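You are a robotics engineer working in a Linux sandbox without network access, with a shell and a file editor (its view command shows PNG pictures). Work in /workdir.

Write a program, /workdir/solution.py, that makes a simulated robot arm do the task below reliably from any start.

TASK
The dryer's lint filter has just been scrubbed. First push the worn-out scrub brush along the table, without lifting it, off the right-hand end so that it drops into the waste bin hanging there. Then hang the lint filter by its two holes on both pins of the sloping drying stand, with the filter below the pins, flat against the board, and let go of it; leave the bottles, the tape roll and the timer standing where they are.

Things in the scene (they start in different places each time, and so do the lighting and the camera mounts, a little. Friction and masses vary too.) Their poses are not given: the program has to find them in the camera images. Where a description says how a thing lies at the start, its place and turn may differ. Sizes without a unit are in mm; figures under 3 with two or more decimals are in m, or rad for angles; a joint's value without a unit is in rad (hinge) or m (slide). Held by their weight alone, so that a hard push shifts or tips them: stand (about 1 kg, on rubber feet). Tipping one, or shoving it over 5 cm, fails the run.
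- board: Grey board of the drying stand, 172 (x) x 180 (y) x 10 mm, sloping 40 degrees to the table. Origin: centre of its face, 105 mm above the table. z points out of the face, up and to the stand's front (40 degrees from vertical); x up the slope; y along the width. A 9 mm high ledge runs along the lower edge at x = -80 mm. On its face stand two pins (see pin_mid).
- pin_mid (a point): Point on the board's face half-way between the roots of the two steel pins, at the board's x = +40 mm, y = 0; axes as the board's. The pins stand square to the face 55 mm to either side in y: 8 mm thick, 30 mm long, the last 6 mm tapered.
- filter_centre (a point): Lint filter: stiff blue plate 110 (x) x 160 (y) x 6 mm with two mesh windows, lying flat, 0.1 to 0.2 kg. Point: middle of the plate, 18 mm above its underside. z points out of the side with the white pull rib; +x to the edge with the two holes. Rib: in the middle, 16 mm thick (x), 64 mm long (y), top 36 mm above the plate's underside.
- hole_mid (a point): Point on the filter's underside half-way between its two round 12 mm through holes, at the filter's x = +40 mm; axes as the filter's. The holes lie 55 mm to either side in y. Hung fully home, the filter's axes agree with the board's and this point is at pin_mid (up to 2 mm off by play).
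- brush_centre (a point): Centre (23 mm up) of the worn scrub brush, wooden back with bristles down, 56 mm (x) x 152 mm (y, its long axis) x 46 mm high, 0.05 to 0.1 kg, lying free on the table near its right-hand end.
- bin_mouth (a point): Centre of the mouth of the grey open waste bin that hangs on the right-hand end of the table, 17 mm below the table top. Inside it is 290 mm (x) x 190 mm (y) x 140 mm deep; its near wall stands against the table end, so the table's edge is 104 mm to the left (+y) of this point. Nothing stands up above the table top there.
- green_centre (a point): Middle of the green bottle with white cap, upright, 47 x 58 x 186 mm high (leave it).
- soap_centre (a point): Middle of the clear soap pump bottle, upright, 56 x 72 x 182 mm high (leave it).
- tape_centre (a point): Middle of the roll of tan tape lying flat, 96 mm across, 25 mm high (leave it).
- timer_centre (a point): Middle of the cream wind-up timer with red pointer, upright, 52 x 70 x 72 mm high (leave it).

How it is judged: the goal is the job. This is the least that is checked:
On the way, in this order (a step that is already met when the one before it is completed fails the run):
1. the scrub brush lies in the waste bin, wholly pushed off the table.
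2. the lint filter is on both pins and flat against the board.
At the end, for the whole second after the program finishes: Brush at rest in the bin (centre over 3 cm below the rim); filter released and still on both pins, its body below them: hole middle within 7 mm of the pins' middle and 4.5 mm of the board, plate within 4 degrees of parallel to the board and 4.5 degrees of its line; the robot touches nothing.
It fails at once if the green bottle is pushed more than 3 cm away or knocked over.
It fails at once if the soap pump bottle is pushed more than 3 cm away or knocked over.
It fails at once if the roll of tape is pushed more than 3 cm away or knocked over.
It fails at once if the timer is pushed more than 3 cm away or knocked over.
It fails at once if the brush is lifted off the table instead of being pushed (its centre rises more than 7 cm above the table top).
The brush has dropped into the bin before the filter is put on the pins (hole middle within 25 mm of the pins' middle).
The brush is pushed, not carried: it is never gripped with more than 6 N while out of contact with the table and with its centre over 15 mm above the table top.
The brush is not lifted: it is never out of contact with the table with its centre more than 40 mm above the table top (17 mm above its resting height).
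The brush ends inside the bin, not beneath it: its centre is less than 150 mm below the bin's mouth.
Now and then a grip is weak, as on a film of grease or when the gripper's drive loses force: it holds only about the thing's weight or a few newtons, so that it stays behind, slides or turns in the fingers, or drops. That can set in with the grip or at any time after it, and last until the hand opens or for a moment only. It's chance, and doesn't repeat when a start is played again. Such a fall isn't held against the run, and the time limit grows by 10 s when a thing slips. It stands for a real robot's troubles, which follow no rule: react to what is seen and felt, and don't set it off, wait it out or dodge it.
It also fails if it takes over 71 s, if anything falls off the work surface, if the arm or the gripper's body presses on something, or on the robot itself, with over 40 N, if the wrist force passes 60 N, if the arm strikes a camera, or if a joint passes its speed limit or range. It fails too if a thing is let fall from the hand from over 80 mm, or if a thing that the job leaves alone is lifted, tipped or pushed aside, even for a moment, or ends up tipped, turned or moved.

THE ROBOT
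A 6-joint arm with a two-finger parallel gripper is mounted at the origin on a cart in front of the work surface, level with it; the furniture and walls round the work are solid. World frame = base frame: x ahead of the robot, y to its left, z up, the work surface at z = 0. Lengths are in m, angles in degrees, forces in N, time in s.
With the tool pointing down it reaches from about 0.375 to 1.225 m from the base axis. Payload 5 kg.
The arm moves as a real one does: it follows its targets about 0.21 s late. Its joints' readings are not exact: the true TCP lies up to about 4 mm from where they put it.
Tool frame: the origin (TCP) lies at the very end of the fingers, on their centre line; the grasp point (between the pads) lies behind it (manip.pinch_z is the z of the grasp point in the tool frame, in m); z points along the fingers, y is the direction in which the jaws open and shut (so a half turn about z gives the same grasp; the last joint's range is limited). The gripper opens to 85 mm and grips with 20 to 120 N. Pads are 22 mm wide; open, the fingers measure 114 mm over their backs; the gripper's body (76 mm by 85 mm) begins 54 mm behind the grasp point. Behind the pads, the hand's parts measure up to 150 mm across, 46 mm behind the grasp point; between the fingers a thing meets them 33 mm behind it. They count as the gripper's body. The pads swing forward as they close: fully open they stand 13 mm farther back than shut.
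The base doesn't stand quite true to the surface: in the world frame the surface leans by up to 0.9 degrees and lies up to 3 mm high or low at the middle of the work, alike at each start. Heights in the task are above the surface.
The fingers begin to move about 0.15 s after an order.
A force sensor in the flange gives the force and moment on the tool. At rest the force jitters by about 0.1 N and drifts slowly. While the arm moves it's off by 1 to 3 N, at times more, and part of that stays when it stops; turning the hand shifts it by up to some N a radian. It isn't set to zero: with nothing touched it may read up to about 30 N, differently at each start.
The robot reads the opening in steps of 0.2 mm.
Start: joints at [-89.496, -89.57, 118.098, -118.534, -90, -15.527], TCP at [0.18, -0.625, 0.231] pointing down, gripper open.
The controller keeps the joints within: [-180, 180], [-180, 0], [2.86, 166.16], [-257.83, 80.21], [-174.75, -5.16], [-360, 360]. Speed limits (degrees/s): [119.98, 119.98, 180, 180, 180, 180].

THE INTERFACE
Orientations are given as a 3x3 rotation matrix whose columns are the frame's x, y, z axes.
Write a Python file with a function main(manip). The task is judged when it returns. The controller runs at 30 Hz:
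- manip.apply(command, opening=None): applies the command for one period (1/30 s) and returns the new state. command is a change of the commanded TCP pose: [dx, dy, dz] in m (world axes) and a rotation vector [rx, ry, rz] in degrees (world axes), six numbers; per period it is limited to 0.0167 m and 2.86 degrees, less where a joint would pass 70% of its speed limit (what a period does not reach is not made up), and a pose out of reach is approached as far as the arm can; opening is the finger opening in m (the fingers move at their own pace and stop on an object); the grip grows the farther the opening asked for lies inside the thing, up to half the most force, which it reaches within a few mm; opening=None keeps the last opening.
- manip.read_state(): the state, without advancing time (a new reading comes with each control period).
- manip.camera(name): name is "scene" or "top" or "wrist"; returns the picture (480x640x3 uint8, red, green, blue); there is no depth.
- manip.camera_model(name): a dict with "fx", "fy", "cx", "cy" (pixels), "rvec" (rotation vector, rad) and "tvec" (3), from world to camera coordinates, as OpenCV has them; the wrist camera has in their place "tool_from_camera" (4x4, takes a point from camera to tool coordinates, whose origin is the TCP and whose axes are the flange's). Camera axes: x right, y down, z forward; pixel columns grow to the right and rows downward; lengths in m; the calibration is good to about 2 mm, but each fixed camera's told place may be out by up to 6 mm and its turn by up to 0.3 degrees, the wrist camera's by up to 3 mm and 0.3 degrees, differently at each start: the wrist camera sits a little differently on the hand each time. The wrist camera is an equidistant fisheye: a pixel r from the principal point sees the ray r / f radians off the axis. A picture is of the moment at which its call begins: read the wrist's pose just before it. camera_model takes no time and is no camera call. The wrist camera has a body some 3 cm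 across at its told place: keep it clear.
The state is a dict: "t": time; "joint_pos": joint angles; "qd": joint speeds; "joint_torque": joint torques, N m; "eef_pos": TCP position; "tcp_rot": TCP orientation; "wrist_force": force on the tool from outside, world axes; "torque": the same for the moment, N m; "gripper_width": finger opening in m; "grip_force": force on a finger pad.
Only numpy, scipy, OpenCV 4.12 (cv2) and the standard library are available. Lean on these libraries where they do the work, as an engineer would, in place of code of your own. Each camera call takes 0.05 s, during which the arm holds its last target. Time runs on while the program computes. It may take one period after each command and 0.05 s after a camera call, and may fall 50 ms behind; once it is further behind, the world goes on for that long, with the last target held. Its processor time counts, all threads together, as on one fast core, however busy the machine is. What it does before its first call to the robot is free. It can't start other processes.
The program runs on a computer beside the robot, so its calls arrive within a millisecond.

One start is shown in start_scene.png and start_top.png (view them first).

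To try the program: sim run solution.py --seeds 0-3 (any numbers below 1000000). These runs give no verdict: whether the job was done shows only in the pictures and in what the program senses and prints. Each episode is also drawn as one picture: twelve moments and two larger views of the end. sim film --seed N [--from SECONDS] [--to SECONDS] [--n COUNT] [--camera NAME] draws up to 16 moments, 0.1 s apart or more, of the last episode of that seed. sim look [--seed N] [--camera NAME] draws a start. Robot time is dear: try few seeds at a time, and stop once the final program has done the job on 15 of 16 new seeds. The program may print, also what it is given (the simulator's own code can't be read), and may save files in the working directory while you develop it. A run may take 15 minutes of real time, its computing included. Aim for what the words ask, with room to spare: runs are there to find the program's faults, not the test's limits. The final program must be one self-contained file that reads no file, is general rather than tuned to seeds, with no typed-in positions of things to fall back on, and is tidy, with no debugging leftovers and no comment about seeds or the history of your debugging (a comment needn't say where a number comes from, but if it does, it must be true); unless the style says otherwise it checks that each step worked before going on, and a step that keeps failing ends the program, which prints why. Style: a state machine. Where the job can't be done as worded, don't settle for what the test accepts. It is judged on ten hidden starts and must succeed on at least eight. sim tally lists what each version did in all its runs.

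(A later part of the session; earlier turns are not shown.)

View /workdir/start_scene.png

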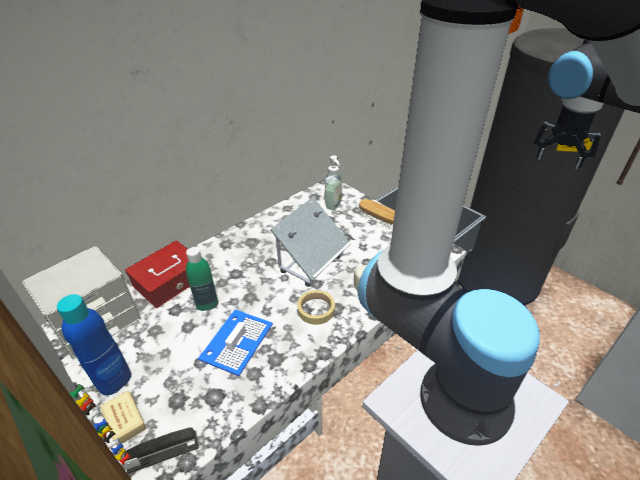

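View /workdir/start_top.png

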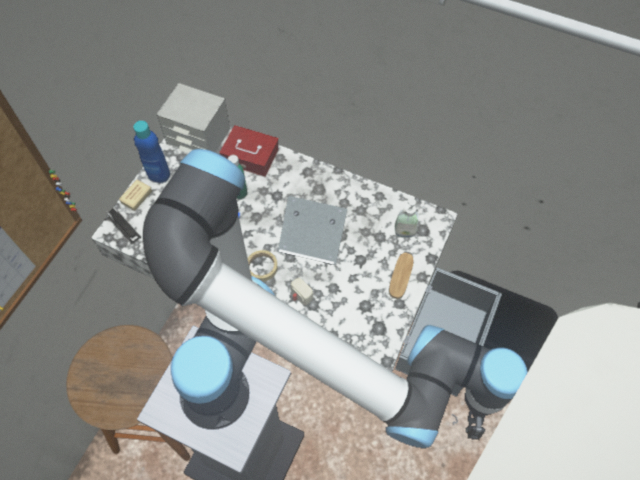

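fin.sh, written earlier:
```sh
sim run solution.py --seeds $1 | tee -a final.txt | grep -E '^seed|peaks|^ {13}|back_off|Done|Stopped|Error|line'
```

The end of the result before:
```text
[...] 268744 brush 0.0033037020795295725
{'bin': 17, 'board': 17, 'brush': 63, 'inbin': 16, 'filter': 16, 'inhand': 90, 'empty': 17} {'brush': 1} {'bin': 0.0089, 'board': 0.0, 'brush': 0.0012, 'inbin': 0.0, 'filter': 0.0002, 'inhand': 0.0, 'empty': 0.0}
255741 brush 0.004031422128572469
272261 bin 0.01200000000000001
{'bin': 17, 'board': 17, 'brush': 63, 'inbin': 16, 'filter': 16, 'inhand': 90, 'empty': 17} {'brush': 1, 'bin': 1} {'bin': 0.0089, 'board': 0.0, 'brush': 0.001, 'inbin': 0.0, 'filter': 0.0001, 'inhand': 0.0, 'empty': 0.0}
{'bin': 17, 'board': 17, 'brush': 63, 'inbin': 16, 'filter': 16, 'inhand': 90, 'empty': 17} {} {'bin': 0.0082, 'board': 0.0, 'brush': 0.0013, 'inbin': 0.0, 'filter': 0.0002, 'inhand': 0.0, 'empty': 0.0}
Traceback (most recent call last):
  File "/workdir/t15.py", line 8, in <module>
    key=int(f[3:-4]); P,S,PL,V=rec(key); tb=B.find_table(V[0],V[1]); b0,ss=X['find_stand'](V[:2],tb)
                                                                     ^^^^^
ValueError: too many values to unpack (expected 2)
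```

```bash
cd /workdir && cat fin.sh && md5sum solution.py && sh fin.sh 301
```

```bash
cd /workdir && sed -n 1,480p solution.py
```

```bash
cd /workdir && sed -n 480,1100p solution.py
```

```text
sim run solution.py --seeds $1 | tee -a final.txt | grep -E '^seed|peaks|^ {13}|back_off|Done|Stopped|Error|line'
95a27e6e7de1f0735add80681d0c788b  solution.py
seed 301: ran (38.04 s, 0.21 s of it while the program computed)
  peaks (forces smoothed over 0.04 s; joint_speed as a share of its limit): {'wrist_N': 7.95, 'joint_speed': 0.38}
             holes 2.1 mm from the pins' axes and 0.9 mm from the board, plate turned 0.2 degrees
    Done: the brush is in the bin and the filter hangs on both pins.
seed 301 drawn, picture: /workdir/pics/film_80_301.png
```

```text
"""Push the scrub brush into the waste bin, then hang the lint filter on the stand's pins.

The fixed cameras find things roughly and the wrist camera measures them closely. Pins and held
filter are measured by that same camera, so its mounting error drops out of their alignment.
Job is the state machine; Arm moves the robot; the functions before them see and plan.
Poses are 4x4 matrices, lengths are in m and angles in degrees unless named otherwise.
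"""
import math
from collections import Counter, namedtuple
from itertools import chain

import cv2
import numpy as np
from numpy.linalg import inv, norm
from scipy.ndimage import maximum_filter1d, uniform_filter1d
from scipy.optimize import least_squares
from scipy.spatial.distance import cdist
from scipy.spatial.transform import Rotation

cv2.setNumThreads(1)

# Sizes of the things (HALF: half sizes in their own x and y).
BOARD_HALF, BOARD_HEIGHT, BOARD_SLOPE = (0.086, 0.090), 0.105, 40
BOARD_ROUNDING = 0.002  # its rounded edges show this far below its face
LEDGE_TOP = 0.009
PINS = np.array([[0.040, -0.055, 0], [0.040, 0.055, 0]])  # also the filter's holes
PIN_LENGTH, PIN_RADIUS, WASHER_RADIUS, WASHER_TOP = 0.030, 0.004, 0.008, 0.0007
PLATE_HALF, PLATE_THICKNESS, HOLE_RADIUS = (0.055, 0.080), 0.006, 0.006
WINDOWS = [(-0.0142, -0.043, 0), (-0.0142, 0.043, 0)]
WINDOW_HALF, MESH_LEVEL = (0.0298, 0.027), 0.003
RIB_TOP = 0.036
BRUSH_HALF, BRUSH_WIDEST_LEVEL = (0.028, 0.076), 0.036
BRUSH_STRAIGHT = 0.054  # half its length without the rounded ends
BRUSH_GYRATION = 0.052  # radius at which the table's friction resists its turning
BIN_HALF, BIN_LEVEL, BIN_FROM_EDGE = (0.145, 0.095), -0.017, 0.104
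TIMER_TOP, BOTTLE_TOP, BOTTLE_SHOULDER, BOTTLE_RADIUS = 0.072, 0.186, 0.095, 0.038
PAD_HALF_WIDTH, FINGER_THICKNESS, CAMERA_AHEAD = 0.011, 0.0145, 0.066

# Motion.
RATE, LAG_PERIODS = 30, 6
TRAVEL_LEVEL = 0.25   # TCP height that clears the bottles
CARRY_MARGIN = 0.022  # between the carried filter and what it passes over
PUSH_LEVEL = 0.016    # TCP height above the table while pushing
PUSH_GAP = 0.008      # between fingers and brush on the way down
LEAST_REACH = 0.38
LIFT = 0.04           # first lift of the filter, after which the grip is checked
STANDOFF = 0.057      # filter's underside above the board before it goes on the pins
WIDE_OPEN, RIB_OPEN = 0.085, 0.048
FIRM_GRIP = 20        # N


class Failure(Exception):
    """The job cannot go on."""


# ---------------------------------------------------------------- geometry

def pose(rot=np.eye(3), pos=(0, 0, 0)):
    out = np.eye(4)
    out[:3, :3], out[:3, 3] = rot, pos
    return out


def shift(x=0.0, y=0.0, z=0.0):
    return pose(pos=(x, y, z))


def turn(axis, degrees):
    return pose(Rotation.from_euler(axis, degrees, degrees=True).as_matrix())


def carry(frame, points):
    """Points given in a frame, expressed in that frame's parent."""
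    return np.asarray(points) @ frame[:3, :3].T + frame[:3, 3]


def apart(a, b):
    """Distance and angle between two poses."""
    between = inv(a) @ b
    return norm(between[:3, 3]), np.degrees(Rotation.from_matrix(between[:3, :3]).magnitude())


def at_level(frame, z):
    return pose(frame[:3, :3], (frame[0, 3], frame[1, 3], z))


def hand_down(x, y, z, heading=0.0):
    """Hand pointing down; its camera side faces -y at heading 0 and +x at heading 90."""
    return shift(x, y, z) @ turn("z", heading - 90) @ turn("x", 180)


def grid(xs, ys, z):
    x, y = np.meshgrid(xs, ys, indexing="ij")
    return np.stack([x, y, np.full_like(x, z)], -1)


def rectangle(half, step):
    """Points along a rectangle's sides, and their outward normals."""
    points, normals = [], []
    for axis in (0, 1):
        count = int(2 * half[1 - axis] / step)
        for sign in (1, -1):
            normal = np.tile(sign * np.eye(3)[axis], (count, 1))
            side = normal * half[axis]
            side[:, 1 - axis] = ((np.arange(count) + 0.5) / count * 2 - 1) * half[1 - axis]
            points.append(side)
            normals.append(normal)
    return np.vstack(points), np.vstack(normals)


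def circle(radius, count):
    """Points round a circle, and their outward normals."""
    angle = np.linspace(0, 2 * np.pi, count, endpoint=False)
    normals = np.c_[np.cos(angle), np.sin(angle), np.zeros(count)]
    return radius * normals, normals


def upright_stand(x, y, yaw):
    return shift(x, y, BOARD_HEIGHT) @ turn("z", yaw) @ turn("y", -BOARD_SLOPE)


# The tool in the filter's frame when it grips the rib, with the camera over one of the holes.
GRIP = hand_down(0, 0, 0.012)


# ---------------------------------------------------------------- pictures

def pick(image, pixels):
    """The image's values at a 2-D array of pixel positions; zero outside the picture."""
    return cv2.remap(image, pixels.astype(np.float32), None, cv2.INTER_LINEAR)


def blobs(mask, least_area):
    """Masks of the connected regions of at least that area, the largest first."""
    _, labels, stats, _ = cv2.connectedComponentsWithStats(mask.astype(np.uint8))
    areas = stats[1:, cv2.CC_STAT_AREA]
    return [labels == i + 1 for i in np.argsort(-areas) if areas[i] >= least_area]


def opened(mask, size):
    return cv2.morphologyEx(mask.astype(np.uint8), cv2.MORPH_OPEN, np.ones((size, size))) > 0


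def roughness(grey, size):
    """Local standard deviation as a share of the local mean."""
    mean = cv2.blur(grey, (size, size))
    return np.sqrt(np.maximum(cv2.blur(grey**2, (size, size)) - mean**2, 0)) / (mean + 1)


def bounding_box(points):
    """Centre, (short, long) sides and direction of the short side of the least box round points."""
    centre, (short, long), angle = cv2.minAreaRect(points[:, :2].astype(np.float32))
    if short > long:
        short, long, angle = long, short, angle + 90
    return np.array(centre), np.array([short, long]), angle


class View:
    """A picture with the place and the lens of the camera that took it."""

    def __init__(self, image, model, tool):
        self.rgb = image.astype(np.float32)
        self.grey = cv2.cvtColor(self.rgb, cv2.COLOR_RGB2GRAY)
        self.focal = np.array([model["fx"], model["fy"]])
        self.centre = np.array([model["cx"], model["cy"]])
        self.tool = tool
        self.fisheye = "tool_from_camera" in model
        if self.fisheye:
            self.frame = tool @ model["tool_from_camera"]
        else:
            self.frame = inv(pose(cv2.Rodrigues(model["rvec"])[0], model["tvec"]))
        self.from_world = inv(self.frame)
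        self.eye = self.frame[:3, 3]

    def project(self, points):
        p = carry(self.from_world, points)
        if self.fisheye:
            off_axis = np.hypot(p[..., 0], p[..., 1]) + 1e-12
            scale = np.arctan2(off_axis, p[..., 2]) / off_axis
        else:
            scale = 1 / np.maximum(p[..., 2], 1e-3)
        return p[..., :2] * scale[..., None] * self.focal + self.centre

    def normalised(self, pixels):
        """Where the pixels' rays meet the plane z = 1 of the camera."""
        q = (np.asarray(pixels, float) - self.centre) / self.focal
        if self.fisheye:
            angle = norm(q, axis=-1, keepdims=True) + 1e-12
            q = q * np.tan(angle) / angle
        return q

    def on_level(self, pixels, z):
        rays = np.c_[self.normalised(pixels), np.ones(len(pixels))] @ self.frame[:3, :3].T
        return self.eye + rays * (z - self.eye[2]) / rays[:, 2:]

    def sample(self, image, points):
        return pick(image, self.project(points))

    def tints(self, table):
        """How yellow and how green each pixel is, taking the table cloth for neutral."""
        cloth = self.sample(self.rgb, table.spots(0.02, 0)).reshape(-1, 3)
        cloth = cloth[cloth.min(1) > 90]
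        white = np.median(cloth / cloth.mean(1, keepdims=True), 0) if len(cloth) else np.ones(3)
        r, g, b = cv2.split(cv2.GaussianBlur(self.rgb, (0, 0), 0.8) / white.astype(np.float32))
        level = (r + g + b) / 3 + 20
        return ((r + g) / 2 - b) / level, (g - np.maximum(r, b)) / level


def fit_edges(guess, cues, reaches, turn_axes):
    """Refine a pose until the model's outline lies on the edges in the pictures.

    A cue is (view, feature image, outline), and outline(eye) gives the points and normals that a
    camera at eye (model frame) should see.
    A one-channel feature must fall along the normal; in a colour one any change is an edge.
    The pose may shift freely and turn about the world's turn_axes (rows).
    Returns the pose and the share of the outline that has an edge within a pixel.
    """
    frame = guess
    for reach in reaches:
        steps = np.arange(-reach - 2, reach + 2.1, 0.5)
        matches, total = [], 0
        for view, feature, outline in cues:
            points, normals = outline(carry(inv(frame), view.eye))
            total += len(points)
            pixels = view.project(carry(frame, points))
            along = view.project(carry(frame, points + 1e-4 * np.cross([0, 0, 1], normals))) - pixels
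            across = np.c_[-along[:, 1], along[:, 0]] / norm(along, axis=1, keepdims=True)
            lines = pixels[:, None] + across[:, None] * steps[:, None]
            profile = pick(feature, lines)
            change = profile[:, :-4] - profile[:, 4:]
            change = norm(change, axis=2) if change.ndim == 3 else change
            rows, peak = np.arange(len(points)), change[:, 1:-1].argmax(1) + 1
            before, top, after = (change[rows, peak + i] for i in (-1, 0, 1))
            offset = steps[peak + 2] + 0.25 * (after - before) / (2 * top - before - after + 1e-6)
            # Black beside the edge is the gripper or the picture's border, not the thing.
            edge = pixels + across * offset[:, None]
            flanks = pick(view.rgb, edge[:, None] + across[:, None] * [[-2.5], [2.5]]).max(2)
            good = (top > 1) & (top >= np.maximum(before, after)) & (flanks.min(1) > 40)
            matches.append((view, points[good], edge[good], across[good]))
        if sum(len(match[1]) for match in matches) < 20:
            return guess, 0.0

        def moved(x):
            return pose(cv2.Rodrigues(x[3:] @ turn_axes)[0] @ frame[:3, :3], frame[:3, 3] + x[:3])

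        def misfit(x):
            at = moved(x)
            return np.concatenate([((view.project(carry(at, points)) - edge) * across).sum(1)
                                   for view, points, edge, across in matches])

        fit = least_squares(misfit, np.zeros(3 + len(turn_axes)), loss="cauchy", f_scale=reach / 6,
                            x_scale=[1] * 3 + [15] * len(turn_axes), max_nfev=8)
        frame = moved(fit.x)
    return frame, (np.abs(fit.fun) < 1).sum() / total


# ---------------------------------------------------------------- finding the things

class Table(namedtuple("Table", "near far right left")):
    def spots(self, step, z, margin=0.0):
        return grid(np.arange(self.near - margin, self.far + margin, step),
                    np.arange(self.right - margin, self.left + margin, step), z)


def find_table(top, scene):
    """The bounds of the patterned, colourless cloth within the arm's reach."""
    spots = grid(np.arange(0.15, 1.2, 0.004), np.arange(-1.0, 1.0, 0.004), 0)
    seen = []
    for view in (top, scene):
        rgb = view.sample(view.rgb, spots)
        grey = rgb.mean(2)
        white = (grey > 0.8 * np.percentile(grey, 97)) & (np.ptp(rgb, axis=2) < 0.15 * grey)
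        patterned = (white & (roughness(grey, 7) > 0.08)).astype(np.uint8)
        regions = blobs(opened(cv2.morphologyEx(patterned, cv2.MORPH_CLOSE, np.ones((11, 11))), 15), 3000)
        if not regions:
            return None
        seen.append(spots[np.any(regions, 0)])
    # The arm hides the left end from the top camera.
    return Table(seen[0][:, 0].min(), seen[0][:, 0].max(), seen[0][:, 1].min(), np.vstack(seen)[:, 1].max())


def find_bin(view, table):
    """Centre of the bin's mouth: where its two ends and outer side best follow edges."""
    step, rim = 0.002, 0.003
    spots = table._replace(right=table.right - 0.24, left=table.right).spots(step, BIN_LEVEL, 0.02)
    shade = np.log(view.sample(view.grey, spots) + 10)
    across_x, across_y = (np.minimum(np.abs(slope), 0.05) / 0.05 for slope in np.gradient(shade))
    hx, hy = (int(round((half + rim) / step)) for half in BIN_HALF)
    ends, side = cv2.blur(across_x, (2 * hy - 10, 5)), cv2.blur(across_y, (5, 2 * hx - 10))
    lines = np.stack([np.roll(ends, hx, 0), np.roll(ends, -hx, 0), np.roll(side, hy, 1)])
    score = lines.mean(0) + lines.min(0)
    score[:hx] = score[-hx:] = 0
    score[np.abs(spots[..., 1] + BIN_FROM_EDGE - table.right) > 0.025] = 0
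    best = np.unravel_index(score.argmax(), score.shape)
    return spots[best] if score[best] > 0.5 else None


def wooden(view, table, spots, least):
    """Which spots have the hue of the brush's back, and at least that much colour."""
    yellow, green = (view.sample(tint, spots) for tint in view.tints(table))
    return (yellow > least) & (green > -0.7 * yellow)


def find_brush(view, table, ground=0.0):
    """(x, y, heading) of the brush; heading is that of the long side's normal towards the bin."""
    spots = table.spots(0.002, ground + BRUSH_WIDEST_LEVEL, 0.03)
    for least in (0.12, 0.2, 0.07):
        for blob in blobs(opened(wooden(view, table, spots, least), 3), 1200):
            centre, sides, angle = bounding_box(spots[blob])
            if np.all(np.abs(sides - 2 * np.array(BRUSH_HALF)) < (0.012, 0.02)):
                return np.array([*centre, angle % 180 - 90])
    return None


def brush_in_bin(view, table, mouth):
    """Whether wood shows through the bin's mouth, small enough to be lying deep inside."""
    spots = mouth + grid(*(np.arange(0.01 - half, half - 0.01, 0.002) for half in BIN_HALF), 0)
    for least in (0.2, 0.12):
        wood = blobs(wooden(view, table, spots, least), 100)
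        if wood:
            return bounding_box(spots[wood[0]])[1][1] < 1.8 * BRUSH_HALF[1]
    return False


def find_stand(views, table):
    """Rough pose of the board: an even grey patch of its shape, unlike what lies round it."""
    spots = table.spots(0.006, BOARD_HEIGHT, -0.06)
    even = [roughness(view.sample(view.grey, spots), 7) < 0.06 for view in views]
    spots = spots[np.all(even, 0)]
    if not len(spots):
        return None
    edge, normals = rectangle(BOARD_HALF, 0.02)
    inset = np.where(normals[:, :1] < 0, 0.022, 0.007)  # farther in at the ledge
    probes = np.vstack([edge - normals * inset, edge + normals * 0.007])
    best_score, best = 0.25, None
    for yaw in range(-60, 61, 5):
        points = spots[:, None] + probes @ upright_stand(0, 0, yaw)[:3, :3].T
        score = 0
        for view in views:
            grey = view.sample(view.grey, points)
            level = np.median(grey[:, :len(edge)], 1, keepdims=True)
            inner, outer = np.split(np.minimum(np.abs(grey - level) / (0.2 * level + 1), 1), 2, 1)
            score += (outer.mean(1) - 1.5 * inner.mean(1)) / len(views)
        if score.max() > best_score:
            best_score, best = score.max(), upright_stand(*spots[score.argmax(), :2], yaw)
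    return best


def darkness(view):
    """By what share each pixel is darker than its surroundings."""
    around = cv2.medianBlur(view.grey.astype(np.uint8), 61).astype(np.float32)
    return (around - cv2.GaussianBlur(view.grey, (0, 0), 0.7)) / (around + 1)


def centre_on_pins(view, board):
    """The rough board pose, moved in its plane onto the two pins and the washers at their roots."""
    step, slack = 0.001, 0.030
    xs, ys = np.arange(-0.015, 0.0151, step), np.arange(-0.070, 0.0701, step)
    strip = grid(xs + PINS[0, 0], ys, 0)
    template = np.any([norm(strip - pin, axis=2) < WASHER_RADIUS for pin in PINS], 0)
    # The washers are darker than the board, the pins on them darker or lighter, as the light falls.
    unlike = np.minimum(np.abs(darkness(view)), 0.12)
    area = grid(np.arange(xs[0] - slack, xs[-1] + slack, step) + PINS[0, 0],
                np.arange(ys[0] - slack, ys[-1] + slack, step), 0)
    best_score, best = 0.45, None
    for angle in range(-10, 11, 2):
        turned = pose((turn("z", angle) @ board)[:3, :3], board[:3, 3])
        scores = cv2.matchTemplate(view.sample(unlike, carry(turned, area)),
                                   template.astype(np.float32), cv2.TM_CCOEFF_NORMED)
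        _, score, _, (col, row) = cv2.minMaxLoc(scores)
        if score > best_score:
            best_score, best = score, turned @ shift(row * step - slack, col * step - slack)
    return best


def board_outline(_eye):
    """The board's upper and side edges."""
    points, normals = rectangle(BOARD_HALF, 0.006)
    keep = points[:, 0] > -0.07
    return points[keep] - (0, 0, BOARD_ROUNDING), normals[keep]


def washer_outline(eye):
    """The washers' rims, where the pins don't hide them."""
    ring, outward = circle(WASHER_RADIUS, 40)
    parts = []
    for pin in PINS:
        lean = (pin - eye) * PIN_LENGTH / (eye[2] - PIN_LENGTH) * (1, 1, 0)
        along = np.clip(ring @ lean / (lean @ lean + 1e-12), 0, 1)
        free = norm(ring - along[:, None] * lean, axis=1) > PIN_RADIUS + 0.002
        parts.append((pin + ring[free] + (0, 0, WASHER_TOP), outward[free]))
    return [np.vstack(part) for part in zip(*parts)]


def fit_board(views, guess):
    """The exact pose of the upright stand's board, or None."""
    cues = []
    for view in views:
        cues += [(view, cv2.GaussianBlur(view.rgb, (0, 0), 0.7) / 6, board_outline),
                 (view, 35 * np.maximum(darkness(view), -0.05), washer_outline)]
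    board, share = fit_edges(guess, cues, (4, 3, 2), np.eye(3)[2:])
    return board if share > 0.55 and abs(board[2, 3] - BOARD_HEIGHT) < 0.02 else None


def filter_outline(eye):
    """Where the filter's blue ends: at the foot of walls that face the camera, else at their top."""
    ring, from_hole = circle(HOLE_RADIUS, 16)
    frame, from_window = rectangle(WINDOW_HALF, 0.008)
    walls = [(*rectangle(PLATE_HALF, 0.005), 0.0)]
    walls += [(ring + hole, -from_hole, 0.0) for hole in PINS]
    walls += [(frame + window, -from_window, MESH_LEVEL) for window in WINDOWS]
    for points, normals, foot in walls:
        points[:, 2] = np.where(((eye - points) * normals).sum(1) > 0, foot, PLATE_THICKNESS)
    return [np.vstack([wall[i] for wall in walls]) for i in (0, 1)]


def blueness(view):
    return view.rgb[..., 2] - view.rgb[..., 0]


def fit_filter(view, guess, reaches=(12, 5, 2)):
    """The filter's pose (origin mid-underside) and the share of its outline that fits."""
    return fit_edges(guess, [(view, blueness(view) / 12, filter_outline)], reaches, np.eye(3))


def filter_guesses(view, table):
    """Poses that would explain each blue patch: flat on the table, or tilted to fit its corners."""
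    blue = blueness(view) / (view.rgb[..., 2] + 40)
    corners = np.array([(-1, -1, 0), (-1, 1, 0), (1, 1, 0), (1, -1, 0)]) * (*PLATE_HALF, 0.0)
    # Haze on the lens pales the blue, hence the lower bounds.
    for blob in (blob for least in (0.4, 0.2, 0.1) for blob in blobs(blue > least, 300)[:4]):
        hull = cv2.convexHull(cv2.findNonZero(blob.astype(np.uint8)))
        centre, sides, angle = bounding_box(view.on_level(hull[:, 0], PLATE_THICKNESS))
        if np.all(np.abs(sides - 2 * np.array(PLATE_HALF)) < 0.03):
            yield from (shift(*centre) @ turn("z", angle + flip) for flip in (0, 180))
        if len(hull) < 4:
            continue
        quad = view.normalised(cv2.approxPolyN(hull, 4).reshape(-1, 2))
        for first in range(4):
            _, rvecs, tvecs, errors = cv2.solvePnPGeneric(
                corners, np.roll(quad, first, 0), np.eye(3), None, flags=cv2.SOLVEPNP_IPPE)
            for rvec, tvec, error in zip(rvecs, tvecs, errors):
                face = view.frame @ pose(cv2.Rodrigues(rvec)[0], tvec.ravel())
                x, y, z = face[:3, 3]
                if error[0] * tvec[2, 0] < 0.006 and -0.06 < z < 0.25 and table.near < x < table.far:
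                    yield face @ shift(z=-PLATE_THICKNESS)


def find_filter(view, table, hints=()):
    """The pose of the filter, however it lies, or None."""
    best_share, best = 0.45, None
    for guess in chain(hints, filter_guesses(view, table)):
        found, share = fit_filter(view, guess, (6, 3, 2))
        if share > best_share:
            best_share, best = share, found
        if share > 0.8:
            break
    return best


def rib_shows(view, plate):
    """Whether the white rib covers the plate's middle, as it does when the right side is up."""
    rib = carry(plate, grid(np.linspace(-0.003, 0.003, 3), np.linspace(-0.02, 0.02, 9), RIB_TOP))
    return np.mean(view.sample(blueness(view), rib) < 25) > 0.8


def face_points(board):
    """A grid of points over the board's face and ledge."""
    face = grid(*(np.linspace(-half - 0.002, half + 0.002, 19) for half in BOARD_HALF), 0.002)
    face[:2, :, 2] = LEDGE_TOP
    return carry(board, face)


def stand_points(board):
    """Points that cover the top of the stand, pin tips included."""
    return np.vstack([*face_points(board), carry(board, PINS + (0, 0, PIN_LENGTH))])


def on_stand(board, spots):
    return np.all(np.abs(carry(inv(board), spots + (0, 0, BOARD_HEIGHT))[..., :2]) < (0.06, 0.095), -1)
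```

```text
    return np.all(np.abs(carry(inv(board), spots + (0, 0, BOARD_HEIGHT))[..., :2]) < (0.06, 0.095), -1)


def find_bottles(views, table, ground, board):
    """A ring of points round the top of each bottle, which stands where the views of green cross."""
    spots = table.spots(0.004, ground)
    greens = [view.tints(table)[1] for view in views]
    crossing = np.zeros(spots.shape[:2], bool)
    for z in np.arange(0.05, 0.15, 0.015):
        crossing |= np.all([view.sample(green, spots + (0, 0, z)) > 0.05 for view, green in zip(views, greens)], 0)
    return [(*bounding_box(spots[blob])[0], ground + BOTTLE_TOP) + circle(BOTTLE_RADIUS, 24)[0]
            for blob in blobs(crossing & ~on_stand(board, spots), 25)]


def bottle_outline(view, table, x, y):
    """The outline of a bottle near (x, y), at its top's height, from a picture taken right above it."""
    near = np.arange(-0.07, 0.07, 0.002)
    spots = grid(x + near, y + near, BOTTLE_SHOULDER)
    parts = blobs(view.sample(view.tints(table)[1], spots) > 0.05, 15)
    if not parts:
        return None
    hull = cv2.convexHull(cv2.findNonZero(np.any(parts, 0).astype(np.uint8)))
    body = cv2.dilate(cv2.fillConvexPoly(np.zeros(spots.shape[:2], np.uint8), hull, 1), None)
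    rim = spots[cv2.dilate(body, None) > body][::3]
    return rim + (0, 0, BOTTLE_TOP - BOTTLE_SHOULDER) if bounding_box(rim)[1][0] > 0.04 else None


def find_low_things(view, table, ground, board, brush):
    """Outlines, at the timer's height, of the warm-coloured things other than the brush."""
    spots = table.spots(0.003, ground, -0.035)
    from_brush = carry(inv(hand_down(*brush[:2], 0, brush[2])), spots)[..., :2]
    elsewhere = ~on_stand(board, spots) & np.any(np.abs(from_brush) > np.add(BRUSH_HALF, 0.008), -1)
    yellow, green = view.tints(table)
    # Something upright stands where its colour shows both low down and higher up.
    cream = np.all([view.sample(yellow, spots + (0, 0, z)) > 0.04 for z in (0.015, 0.05)], 0)
    pointer = view.sample(green, spots + (0, 0, TIMER_TOP / 2)) < -0.5
    return [spots[blob & (cv2.erode(blob.astype(np.uint8), None) == 0)][::2] + (0, 0, TIMER_TOP)
            for blob in blobs(opened((cream | pointer) & elsewhere, 3), 40)]


# ---------------------------------------------------------------- planning the push
# The brush's frame is hand_down(x, y, z, heading): x is the way it is pushed, y runs along it.

Stroke = namedtuple("Stroke", "cost opening brush_path hand_in_brush")
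PATH_STEP = 0.005


def clip(value, low, high):
    return min(max(value, low), high)


def steer(brush, mouth, levers, length, lead=0.0):
    """Path (x, y, heading) towards the bin of a brush pushed between two places (y) on its side.

    For the first stretch, of length lead, it goes straight on.
    """
    most_heading, most_sideslip = math.radians(40), math.radians(15)
    edge = mouth[1] + BIN_FROM_EDGE
    x, y, heading = brush[0], brush[1], math.radians(brush[2])
    path = [(x, y, heading)]
    while y > edge - 0.045 and len(path) * PATH_STEP < length:
        steering = y > edge and len(path) * PATH_STEP > lead
        wanted = math.atan2(mouth[0] - x, max(y - edge, 0.04)) if steering else heading
        sideslip = clip(wanted - heading, -most_sideslip, most_sideslip) if levers[0] < levers[1] else 0
        # The moments that the fingers can give limit how tightly it turns.
        curvatures = [(lever * math.cos(sideslip) - BRUSH_HALF[0] * math.sin(sideslip)) / BRUSH_GYRATION**2
                      for lever in levers]
        heading += PATH_STEP * clip((clip(wanted, -most_heading, most_heading) - heading) / 0.02, *curvatures)
        x, y = x + PATH_STEP * math.sin(heading + sideslip), y - PATH_STEP * math.cos(heading + sideslip)
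        path.append((x, y, heading))
    return np.array(path) * (1, 1, 180 / np.pi)


def hand_gap(points, opening):
    """Least distance (negative if inside) from points in the tool's frame to the hand or its way in."""
    ahead, aside, behind = points[..., 0], np.abs(points[..., 1]), -points[..., 2]
    gaps = []
    # Fingers, links, inner and outer knuckles, body and camera, as boxes that reach back from a front.
    for centre, half, front in [((0, (opening + FINGER_THICKNESS) / 2), (0.012, FINGER_THICKNESS / 2), 0),
                                ((0, opening / 2 + 0.016), (0.014, 0.016), 0.035),
                                ((0, 0), (0.020, opening / 2 + 0.015), 0.048),
                                ((0, 0), (0.014, opening / 7 + 0.063), 0.057),
                                ((0, 0), (0.038, 0.043), 0.072),
                                ((CAMERA_AHEAD, 0), (0.020, 0.035), 0.120)]:
        beyond = np.stack([np.abs(ahead - centre[0]) - half[0], np.abs(aside - centre[1]) - half[1], front - behind])
        gaps.append((norm(np.maximum(beyond, 0), axis=0) + np.minimum(beyond.max(0), 0)).min(initial=np.inf))
    return min(gaps)


def clearance(path, hand_in_brush, opening, obstacles):
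    """Least gap that hand and brush leave to the obstacles (z above PUSH_LEVEL) during a stroke."""
    if not len(obstacles):
        return np.inf
    x, y, heading = np.vstack([path[:1], path[::3], path[-1:]]).T[..., None]
    sin, cos = np.sin(np.radians(heading)), np.cos(np.radians(heading))
    dx, dy = obstacles[:, 0] - x, obstacles[:, 1] - y
    local = np.stack(np.broadcast_arrays(dx * sin - dy * cos, -dx * cos - dy * sin, -obstacles[:, 2]), -1)
    to_brush = np.hypot(local[..., 0], np.maximum(np.abs(local[..., 1]) - BRUSH_STRAIGHT, 0)) - BRUSH_HALF[0]
    closing_in = to_brush < to_brush[0] - 0.003
    close_by = to_brush < 0.12
    local = carry(inv(hand_in_brush), local)
    local[0, :, 0] += PUSH_GAP
    return min(to_brush[closing_in].min(initial=np.inf), hand_gap(local[close_by], opening))


def behind_brush(offset, lean):
    """The hand with its fingers against the brush's long side, leaning over it by the angle lean."""
    touch = BRUSH_WIDEST_LEVEL - PUSH_LEVEL
    return shift(-BRUSH_HALF[0], offset, -touch) @ turn("y", -lean) @ shift(-PAD_HALF_WIDTH, 0, touch)


class PushPlanner:
    """Chooses strokes that get the brush into the bin with room to spare."""

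    LEANS = (0, 18)
    LEAST_GAP = 0.003

    def __init__(self, mouth, ground, board, things):
        self.mouth, self.edge = mouth, mouth[1] + BIN_FROM_EDGE
        face = face_points(board)
        rim = np.vstack([face[0], face[-1], face[:, 0], face[:, -1]])
        # The stand is measured well and bears a touch; the other things get a wider berth.
        self.obstacles = [(self.columns(points, ground), berth) for points, berth in [(rim, 0.010), (things, 0.020)]]

    @staticmethod
    def columns(tops, ground):
        """The top points and one near the foot of each, with heights counted from PUSH_LEVEL."""
        tops = tops - (0, 0, ground + PUSH_LEVEL)
        return np.vstack([tops, tops * (1, 1, 0)])

    def stroke(self, cost, path, hand_in_brush, opening):
        for points, berth in self.obstacles:
            gap = clearance(path, hand_in_brush, opening, points)
            if gap < self.LEAST_GAP:
                return Stroke(np.inf, opening, path, hand_in_brush)
            cost += 0.3 * max(1 - gap / berth, 0) ** 2
        return Stroke(cost, opening, path, hand_in_brush)

    def stroke_into_bin(self, brush):
        """The best push all the way, with a finger on either side of the brush's middle."""
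        options = []
        for opening, offset in [(0.075, 0), (0.075, -0.01), (0.075, 0.01), (0.055, 0), (0.055, -0.01), (0.055, 0.01)]:
            for lead in (0, 0.03):
                path = steer(brush, self.mouth, offset + np.array([-1, 1]) * (opening / 2 - 0.003), 0.6, lead)
                miss = abs(path[np.argmin(np.abs(path[:, 1] - self.edge)), 0] - self.mouth[0])
                cost = max(miss - 0.02, 0) + 4 * max(miss - 0.05, 0) + abs(offset) + 0.6 * (0.075 - opening)
                options += [(cost + 0.1 * lead + 0.0003 * lean, path, behind_brush(offset, lean), opening)
                            for lean in self.LEANS]
        best = Stroke(np.inf, None, None, None)
        for option in sorted(options, key=lambda option: option[0]):
            if option[0] < best.cost:
                best = min(best, self.stroke(*option), key=lambda stroke: stroke.cost)
        return best

    def short_strokes(self, brush):
        """Ways to make room first: sliding the brush lengthwise, or nudging its side with shut fingers."""
        along = np.array([math.cos(math.radians(brush[2])), math.sin(math.radians(brush[2])), 0])
        for sign in (1, -1):
            hand = turn("z", -90 * sign) @ shift(-BRUSH_HALF[1] - PAD_HALF_WIDTH)
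            for length in (0.04, 0.07):
                yield self.stroke(0.08, brush + sign * along * np.arange(0, length + 1e-6, PATH_STEP)[:, None],
                                  hand, 0.025)
        for offset in np.arange(-0.045, 0.046, 0.015):
            lever = math.copysign(max(abs(offset) - 0.007, 0), offset)
            path = steer(brush, self.mouth, (lever, lever), 0.04)
            yield min((self.stroke(0.08 + 0.0003 * lean, path, behind_brush(offset, lean), 0.0)
                       for lean in self.LEANS), key=lambda stroke: stroke.cost)

    def next_stroke(self, brush):
        """The first of the cheapest series of up to three strokes that ends in the bin, or None."""
        least, best = np.inf, None
        queue = [(0.0, brush, [])]
        while queue and queue[0][0] < least:
            cost, place, strokes = queue.pop(0)
            last = self.stroke_into_bin(place)
            if cost + last.cost < least:
                least, best = cost + last.cost, (strokes + [last])[0]
            if len(strokes) < 2 and cost + 0.08 < least:
                for stroke in self.short_strokes(place):
                    x, y, heading = stroke.brush_path[-1]
                    if math.hypot(x, y) > LEAST_REACH and y > self.edge + 0.03 and abs(heading) < 65:
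                        queue.append((cost + stroke.cost, stroke.brush_path[-1], strokes + [stroke]))
                queue.sort(key=lambda entry: entry[0])
        return best


# ---------------------------------------------------------------- planning the carry

def load_points():
    """Points under the held filter and the hand's outer parts, in the filter's frame."""
    plate = grid(*(np.linspace(-half, half, 7) for half in PLATE_HALF), 0).reshape(-1, 3)
    knuckles_and_camera = [(0, 0.065, -0.057), (0, -0.065, -0.057), (0.085, -0.016, -0.12)]
    wrist = circle(0.05, 8)[0] - (0, 0, 0.16)
    return np.vstack([plate, carry(GRIP, np.vstack([knuckles_and_camera, wrist]))])


def plan_carry(start, goal, obstacles, floor):
    """Filter poses from start to goal, level and as low as may be, so that a fall does little harm.

    The filter keeps above the height floor and over or round the obstacle points.
    """
    share = np.linspace(0, 1, 17)
    (yaw0, *tilt0), (yaw1, *tilt1) = Rotation.from_matrix([start[:3, :3], goal[:3, :3]]).as_euler("ZYX")
    tilts = (np.outer(np.interp(share, (0, 0.4), (1, 0)), tilt0)
             + np.outer(np.interp(share, (0.5, 0.9), (0, 1)), tilt1))
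    rotations = Rotation.from_euler("ZYX", np.c_[np.interp(share, (0, 0.8), (yaw0, yaw1)), tilts]).as_matrix()
    loads = load_points() @ rotations.transpose(0, 2, 1)
    way = goal[:2, 3] - start[:2, 3]
    routes = []
    for bow in (0, -0.04, 0.04, -0.08):
        track = start[:2, 3] + np.outer(share, way) + np.outer(np.sin(np.pi * share), (bow, 0))
        if bow and norm(track, axis=1).min() < LEAST_REACH:
            continue
        heights = []
        for place, load in zip(track, loads):
            near = cdist(load[:, :2] + place, obstacles[:, :2]) < 0.03
            rise = (obstacles[:, 2] - load[:, 2:])[near].max(initial=floor - load[:, 2].min())
            heights.append(rise + CARRY_MARGIN)
        heights = maximum_filter1d(heights, 3)
        routes.append((heights.mean() + 0.1 * abs(bow), np.c_[track, heights]))
    places = min(routes, key=lambda route: route[0])[1]
    return [pose(rot, pos) for rot, pos in zip(rotations, places)] + [goal]


def way_out(plate, board):
    """The shortest level shift that takes a filter out from under the stand (zero if it is free)."""
    outline = carry(plate, rectangle(PLATE_HALF, 0.01)[0])
    footing = board @ turn("y", BOARD_SLOPE)
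    half = np.array([0.085, 0.100])
    local = carry(inv(footing), outline)[:, :2]
    if not np.any(np.all(np.abs(local) < half, 1) & (carry(inv(board), outline)[:, 2] < -0.01)):
        return np.zeros(3)
    abreast, in_line = np.abs(local[:, 1]) < half[1], np.abs(local[:, 0]) < half[0]
    shifts = [(-half[0] - local[abreast, 0].max(), 0, 0),
              (0, half[1] - local[in_line, 1].min(), 0), (0, -half[1] - local[in_line, 1].max(), 0)]
    return footing[:3, :3] @ min(shifts, key=norm)


# ---------------------------------------------------------------- the robot

class Arm:
    """Smooth, force-guarded moves of the TCP, the gripper and the cameras."""

    NEUTRAL = Rotation.from_matrix(hand_down(0, 0, 0)[:3, :3])

    def __init__(self, manip):
        self.manip = manip
        self.state = manip.read_state()
        self.target = self.tool

    @property
    def tool(self):
        return pose(self.state["tcp_rot"], self.state["eef_pos"])

    @property
    def holding(self):
        return 0.009 < self.state["gripper_width"] < 0.03

    def step(self, target, opening=None):
        rotation = Rotation.from_matrix(target[:3, :3] @ self.target[:3, :3].T)
        command = np.r_[target[:3, 3] - self.target[:3, 3], rotation.as_rotvec(degrees=True)]
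        self.state = self.manip.apply(command, opening)
        self.target = target

    def settle(self):
        """Wait until the arm has come to rest."""
        for _ in range(RATE):
            if np.abs(self.state["qd"]).max() < 0.4:
                break
            self.step(self.target)

    def trajectory(self, poses, speed, turn_rate, ramp):
        """One pose per period, the last held until the lagging arm is nearly there.

        Turns are counted from NEUTRAL, so the wrist never winds up.
        """
        poses = np.array([self.target, *poses])
        turns = (Rotation.from_matrix(poses[:, :3, :3]) * self.NEUTRAL.inv()).as_rotvec(degrees=True)
        knots = np.c_[poses[:, :3, 3], turns]
        legs = np.diff(knots, axis=0)
        spans = np.maximum(norm(legs[:, :3], axis=1) / speed, norm(legs[:, 3:], axis=1) / turn_rate)
        times = np.r_[0, np.cumsum(spans + 1e-6)] * RATE
        half = int(ramp * RATE / 2)
        ticks = np.arange(1 - half, times[-1] + half + 1 + LAG_PERIODS)
        track = np.stack([np.interp(ticks, times, column) for column in knots.T], 1)
        track = uniform_filter1d(track, 2 * half + 1, axis=0, mode="nearest")
        rotations = (Rotation.from_rotvec(track[:, 3:], degrees=True) * self.NEUTRAL).as_matrix()
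        return [pose(rot, pos) for rot, pos in zip(rotations, track[:, :3])]
< truncated lines 289-314 >
... in the way of."""
        if not self.move(*poses, **options):
            raise Failure("the arm was stopped on its way")

    def travel(self, goal, opening):
        """Rise above everything, cross over and come down to the goal."""
        corners = [at_level(end, TRAVEL_LEVEL) for end in (self.target, goal) if end[2, 3] < TRAVEL_LEVEL]
        self.go(*corners, goal, opening=opening)

    def set_fingers(self, opening):
        """Order an opening and wait until the fingers stand still."""
        widths = []
        while len(widths) < 9 or (np.ptp(widths[-4:]) > 0.0003 and len(widths) < 2 * RATE):
            self.step(self.target, opening)
            widths.append(self.state["gripper_width"])

    def look(self, camera="wrist"):
        self.state = self.manip.read_state()
        return View(self.manip.camera(camera), self.manip.camera_model(camera), self.tool)


# ---------------------------------------------------------------- the state machine

class Job:
    """Each state does one step, checks it and returns the next state (None when done)."""

    MOST_VISITS = 5

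    def __init__(self, manip):
        self.arm = Arm(manip)
        self.top = self.scene = None  # the fixed cameras' first pictures
        self.table = self.mouth = self.board = self.brush = self.stroke = None
        self.bottles = []
        self.ground = 0.0     # height of the table, as the wrist camera sees it
        self.plate = None     # where the filter last lay
        self.in_hand = None   # the held filter in the tool's frame
        self.brush_binned = False
        self.misses = 0       # failed tries at the pins since the stand was measured
        self.trouble = None
        self.visits = Counter()

    def run(self):
        state = self.survey
        while state:
            self.visits[state] += 1
            if self.visits[state] > self.MOST_VISITS:
                raise Failure(f"{state.__name__} keeps failing: {self.trouble}")
            print(f"{self.arm.state['t']:5.1f} s  {state.__name__}")
            state = state()

    def recover(self, trouble, state):
        print(f"         {trouble}")
        self.trouble = trouble
        return state

    # The layout

    def survey(self):
        self.top, self.scene = self.arm.look("top"), self.arm.look("scene")
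        self.table = find_table(self.top, self.scene)
        if self.table is None:
            return self.recover("the table is not seen", self.survey)
        self.brush = find_brush(self.top, self.table)
        self.board = find_stand([self.top, self.scene], self.table)
        if self.board is None:
            return self.recover("the stand is not seen", self.survey)
        self.plate = find_filter(self.scene, self.table)
        return self.locate_bin

    def side_step(self, state):
        """A sideways step that differs with each visit of a state, for a fresh view on a retry."""
        return (0, 0.04, -0.03, 0.06, 0.02)[self.visits[state] - 1]

    def look_from(self, x, y):
        self.arm.travel(hand_down(x, y, TRAVEL_LEVEL), opening=WIDE_OPEN)
        return self.arm.look()

    def locate_bin(self):
        middle = (self.table.near + self.table.far) / 2
        view = self.look_from(middle - self.side_step(self.locate_bin), self.table.right - 0.05)
        self.mouth = find_bin(view, self.table)
        if self.mouth is None:
            return self.recover("the bin is not seen", self.locate_bin)
        if self.brush is None:
            self.brush = find_brush(self.arm.look("top"), self.table)
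        return self.locate_bottles

    def locate_bottles(self):
        """Look straight down on any bottle between the stand and the bin."""
        for rough in find_bottles([self.top], self.table, self.ground, self.board):
            x, y, _ = rough.mean(0)
            if y < self.board[1, 3] - BOARD_HALF[1]:
                outline = bottle_outline(self.look_from(x, y + CAMERA_AHEAD), self.table, x, y)
                self.bottles.append(rough if outline is None else outline)
        return self.measure_stand

    def measure_stand(self):
        viewpoint = shift(0.05, self.side_step(self.measure_stand), 0.13)
        self.arm.travel(self.board @ viewpoint @ GRIP, opening=WIDE_OPEN)
        far = self.arm.look()
        board = centre_on_pins(far, self.board)
        if board is not None:
            board = fit_board([far], board)
        if board is not None:
            self.arm.go(board @ shift(0.02, 0.035, 0.07) @ GRIP)
            board = fit_board([far, self.arm.look()], board)
        if board is None:
            return self.recover("the stand's pins are not seen", self.measure_stand)
        self.board, self.ground = board, board[2, 3] - BOARD_HEIGHT
        return self.locate_filter if self.brush_binned else self.plan_push

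    # The brush

    def plan_push(self):
        if self.brush is None:
            raise Failure("the brush is not seen")
        view = self.look_from(self.brush[0], self.brush[1] + CAMERA_AHEAD)
        brush = find_brush(view, self.table, self.ground)
        if brush is None:
            return self.recover("the brush is not where it was expected", self.check_bin)
        things = [np.empty((0, 3)), *self.bottles, *find_low_things(view, self.table, self.ground, self.board, brush)]
        self.brush = brush
        self.stroke = PushPlanner(self.mouth, self.ground, self.board, np.vstack(things)).next_stroke(brush)
        if self.stroke is None:
            return self.recover("there is no room to push the brush", self.plan_push)
        return self.push

    def push(self):
        arm, path = self.arm, self.stroke.brush_path
        hands = [hand_down(x, y, self.ground + PUSH_LEVEL, heading) @ self.stroke.hand_in_brush
                 for x, y, heading in path]
        start = hands[0] @ shift(-PUSH_GAP)
        arm.go(start @ shift(z=PUSH_LEVEL - TRAVEL_LEVEL), start @ shift(z=-0.075), opening=self.stroke.opening)
        if not arm.move(start, speed=0.055, ramp=0.2, force=6):
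            arm.go(start @ shift(z=-0.15))
            return self.recover("the fingers met something on the way down", self.plan_push)
        # Pause now and then, while the brush is clear of the edge, to see that it follows its path.
        edge = self.mouth[1] + BIN_FROM_EDGE
        pauses = [i for i in range(10, len(path) - 1, 13) if path[i, 1] > edge + 0.03]
        for first, last in zip([0, *pauses], [*pauses, len(path) - 1]):
            self.brush = path[last]
            if not arm.move(*hands[first:last + 1], speed=0.1, turn_rate=50, ramp=0.2, force=10):
                self.brush = path[first]
                return self.recover("the brush is stuck", self.back_off_brush)
            if last in pauses:
                seen = find_brush(arm.look(), self.table, self.ground)
                if seen is None or norm(seen[:2] - path[last, :2]) > 0.02 or abs(seen[2] - path[last, 2]) > 15:
                    return self.recover("the brush has strayed from its path", self.back_off_brush)
        return self.check_bin if path[-1, 1] < edge else self.back_off_brush

    def back_off_brush(self):
        self.arm.go(self.arm.target @ shift(-0.004), self.arm.target @ shift(-0.004, 0, -0.15))
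        return self.plan_push

    def check_bin(self):
        view = self.look_from(self.mouth[0] + self.side_step(self.check_bin), self.table.right + 0.03)
        self.brush_binned = brush_in_bin(view, self.table, self.mouth)
        if self.brush_binned:
            return self.locate_filter
        self.brush = find_brush(view, self.table, self.ground)
        if self.brush is None:
            return self.recover("the brush is seen neither in the bin nor on the table", self.check_bin)
        return self.recover("the brush is still on the table", self.plan_push)

    # The filter

    def locate_filter(self):
        arm = self.arm
        if self.plate is None:
            return self.search_filter
        x, y = self.plate[:2, 3]
        arm.travel(hand_down(x + self.side_step(self.locate_filter), y, TRAVEL_LEVEL), opening=RIB_OPEN)
        view = arm.look()
        plate = find_filter(view, self.table, [self.plate])
        if plate is None:
            return self.recover("the filter is not where it was expected", self.search_filter)
        self.plate = plate
        if plate[2, 2] < 0.5 or apart(plate, np.eye(4))[1] > 170 or not rib_shows(view, plate):
            return self.recover("the filter lies overturned or back to front", self.locate_filter)
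        if hand_gap(carry(inv(plate @ GRIP), stand_points(self.board)), RIB_OPEN) < -0.003:
            return self.recover("the stand is in the way of the filter's rib", self.locate_filter)
        self.bottles += find_bottles([view, self.scene], self.table, self.ground, self.board)
        return self.grasp

    def search_views(self):
        """The fixed cameras with the arm out of their way, then the wrist camera along the table."""
        self.look_from(self.mouth[0], self.table.right + 0.03)
        yield self.arm.look("scene")
        yield self.arm.look("top")
        for y in (self.board[1, 3], self.table.left - 0.22):
            yield self.look_from(self.mouth[0], y)

    def search_filter(self):
        for view in self.search_views():
            self.plate = find_filter(view, self.table)
            if self.plate is not None:
                return self.locate_filter
        return self.recover("the filter is not seen", self.search_filter)

    def grasp(self):
        arm = self.arm
        arm.travel(self.plate @ shift(z=0.05) @ GRIP, opening=RIB_OPEN)
        plate, share = fit_filter(arm.look(), self.plate)
        if share < 0.4:
            return self.recover("the filter is not seen from close by", self.locate_filter)
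        self.plate = plate
        if not arm.move(plate @ shift(z=0.035) @ GRIP, plate @ GRIP, speed=0.05, ramp=0.2, force=6):
            arm.go(arm.target @ shift(z=-0.04))
            return self.recover("the fingers met something on the way to the rib", self.locate_filter)
        arm.set_fingers(0.0)
        self.in_hand = inv(GRIP)
        if self.measure_in_hand() is None:
            return self.recover("the fingers missed the rib", self.release)
        return self.lift

    def measure_in_hand(self):
        """Update the filter's pose in the hand. Returns how far it has moved, None if it is gone."""
        if not self.arm.holding:
            return None
        view = self.arm.look()
        plate, share = fit_filter(view, view.tool @ self.in_hand)
        if share < 0.4:
            plate, share = fit_filter(view, view.tool @ self.in_hand, (40, 20, 10, 5, 2))
        if share < 0.4:
            return None
        before, self.in_hand = self.in_hand, inv(view.tool) @ plate
        return apart(before, self.in_hand)

    def lift(self):
        arm = self.arm
        out = way_out(self.plate, self.board)
        if out.any():
            arm.move(shift(z=0.005) @ arm.target, shift(*out + (0, 0, 0.005)) @ arm.target,
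                     speed=0.08, force=6, loaded=True)
            self.plate = shift(*out) @ self.plate
        arm.move(arm.target @ shift(z=-LIFT), speed=0.15, force=8, loaded=True)
        moved = self.measure_in_hand()
        if moved is None or moved[0] > 0.002 or arm.state["grip_force"] < FIRM_GRIP:
            return self.recover("the grip does not hold the filter", self.set_down)
        return self.bring_to_stand

    def hand_for(self, plate):
        return plate @ inv(self.in_hand)

    def carry_to(self, goal):
        """Take the held filter to a pose; True if it gets there."""
        start = self.arm.target @ self.in_hand
        distance, angle = apart(start, goal)
        route = [goal]
        if distance > 0.06 or angle > 15:
            # Unless both bottles have been found, one might stand anywhere.
            centres = np.array([ring.mean(0) for ring in self.bottles]).reshape(-1, 3)
            both_found = cdist(centres, centres).max(initial=0) > 0.2
            route = plan_carry(start, goal, np.vstack([stand_points(self.board), *self.bottles]),
                               self.ground + (TIMER_TOP if both_found else BOTTLE_TOP))
        return self.arm.move(*map(self.hand_for, route), speed=0.22, turn_rate=60, ramp=0.3, force=10, loaded=True)

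    def bring_to_stand(self):
        if not self.carry_to(self.board @ shift(z=STANDOFF)):
            return self.recover("the filter did not get to the stand", self.set_down)
        return self.hang

    def hang(self):
        """Line the holes up over the pins, slide the filter down them and feel for the board."""
        arm = self.arm
        stopped = False
        for heights, speed, force in [([PIN_LENGTH + 0.006], 0.08, 6),
                                      ([PIN_LENGTH + 0.004, 0.002], 0.03, 5),
                                      ([-0.003], 0.0035, 2.5)]:
            if stopped or self.measure_in_hand() is None:
                break
            stopped = not arm.move(*(self.hand_for(self.board @ shift(z=z)) for z in heights),
                                   speed=speed, ramp=0.2, force=force, loaded=True)
        if self.measure_in_hand() is None:
            return self.recover("the filter is not seen in the hand", self.set_down)
        aside, above, _ = self.seat_error(arm.tool @ self.in_hand)
        if aside < 0.004 and above < 0.006 and (stopped or arm.state["grip_force"] < FIRM_GRIP):
            return self.release
        arm.move(self.hand_for(self.board @ shift(z=STANDOFF)), speed=0.08, loaded=True)
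        self.misses += 1
        return self.recover("the filter does not seat on the pins", self.hang if self.misses < 2 else self.set_down)

    def seat_error(self, plate):
        """How far the holes are beside the pins' roots and above them, and the plate's turn."""
        holes = carry(inv(self.board) @ plate, PINS) - PINS
        return norm(holes[:, :2], axis=1).max(), np.abs(holes[:, 2]).max(), apart(self.board, plate)[1]

    def set_down(self):
        """Put the filter, if it is still in the hand, back where it lay."""
        if self.arm.holding:
            self.carry_to(self.plate @ shift(z=LIFT))
        if self.arm.holding:
            self.arm.move(self.hand_for(self.plate), speed=0.05, force=5, loaded=True)
        if self.arm.holding and apart(self.arm.tool, self.hand_for(self.plate))[0] > LIFT + 0.01:
            return self.recover("something is in the way of putting the filter down", self.set_down)
        return self.release

    def release(self):
        self.plate = self.arm.tool @ self.in_hand
        self.arm.set_fingers(RIB_OPEN)
        self.arm.go(self.arm.target @ shift(z=-0.07), speed=0.2)
        return self.inspect

    def inspect(self):
        self.plate = find_filter(self.arm.look(), self.table, [self.plate])
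        if self.plate is None:
            self.plate = find_filter(self.arm.look("scene"), self.table)
        else:
```

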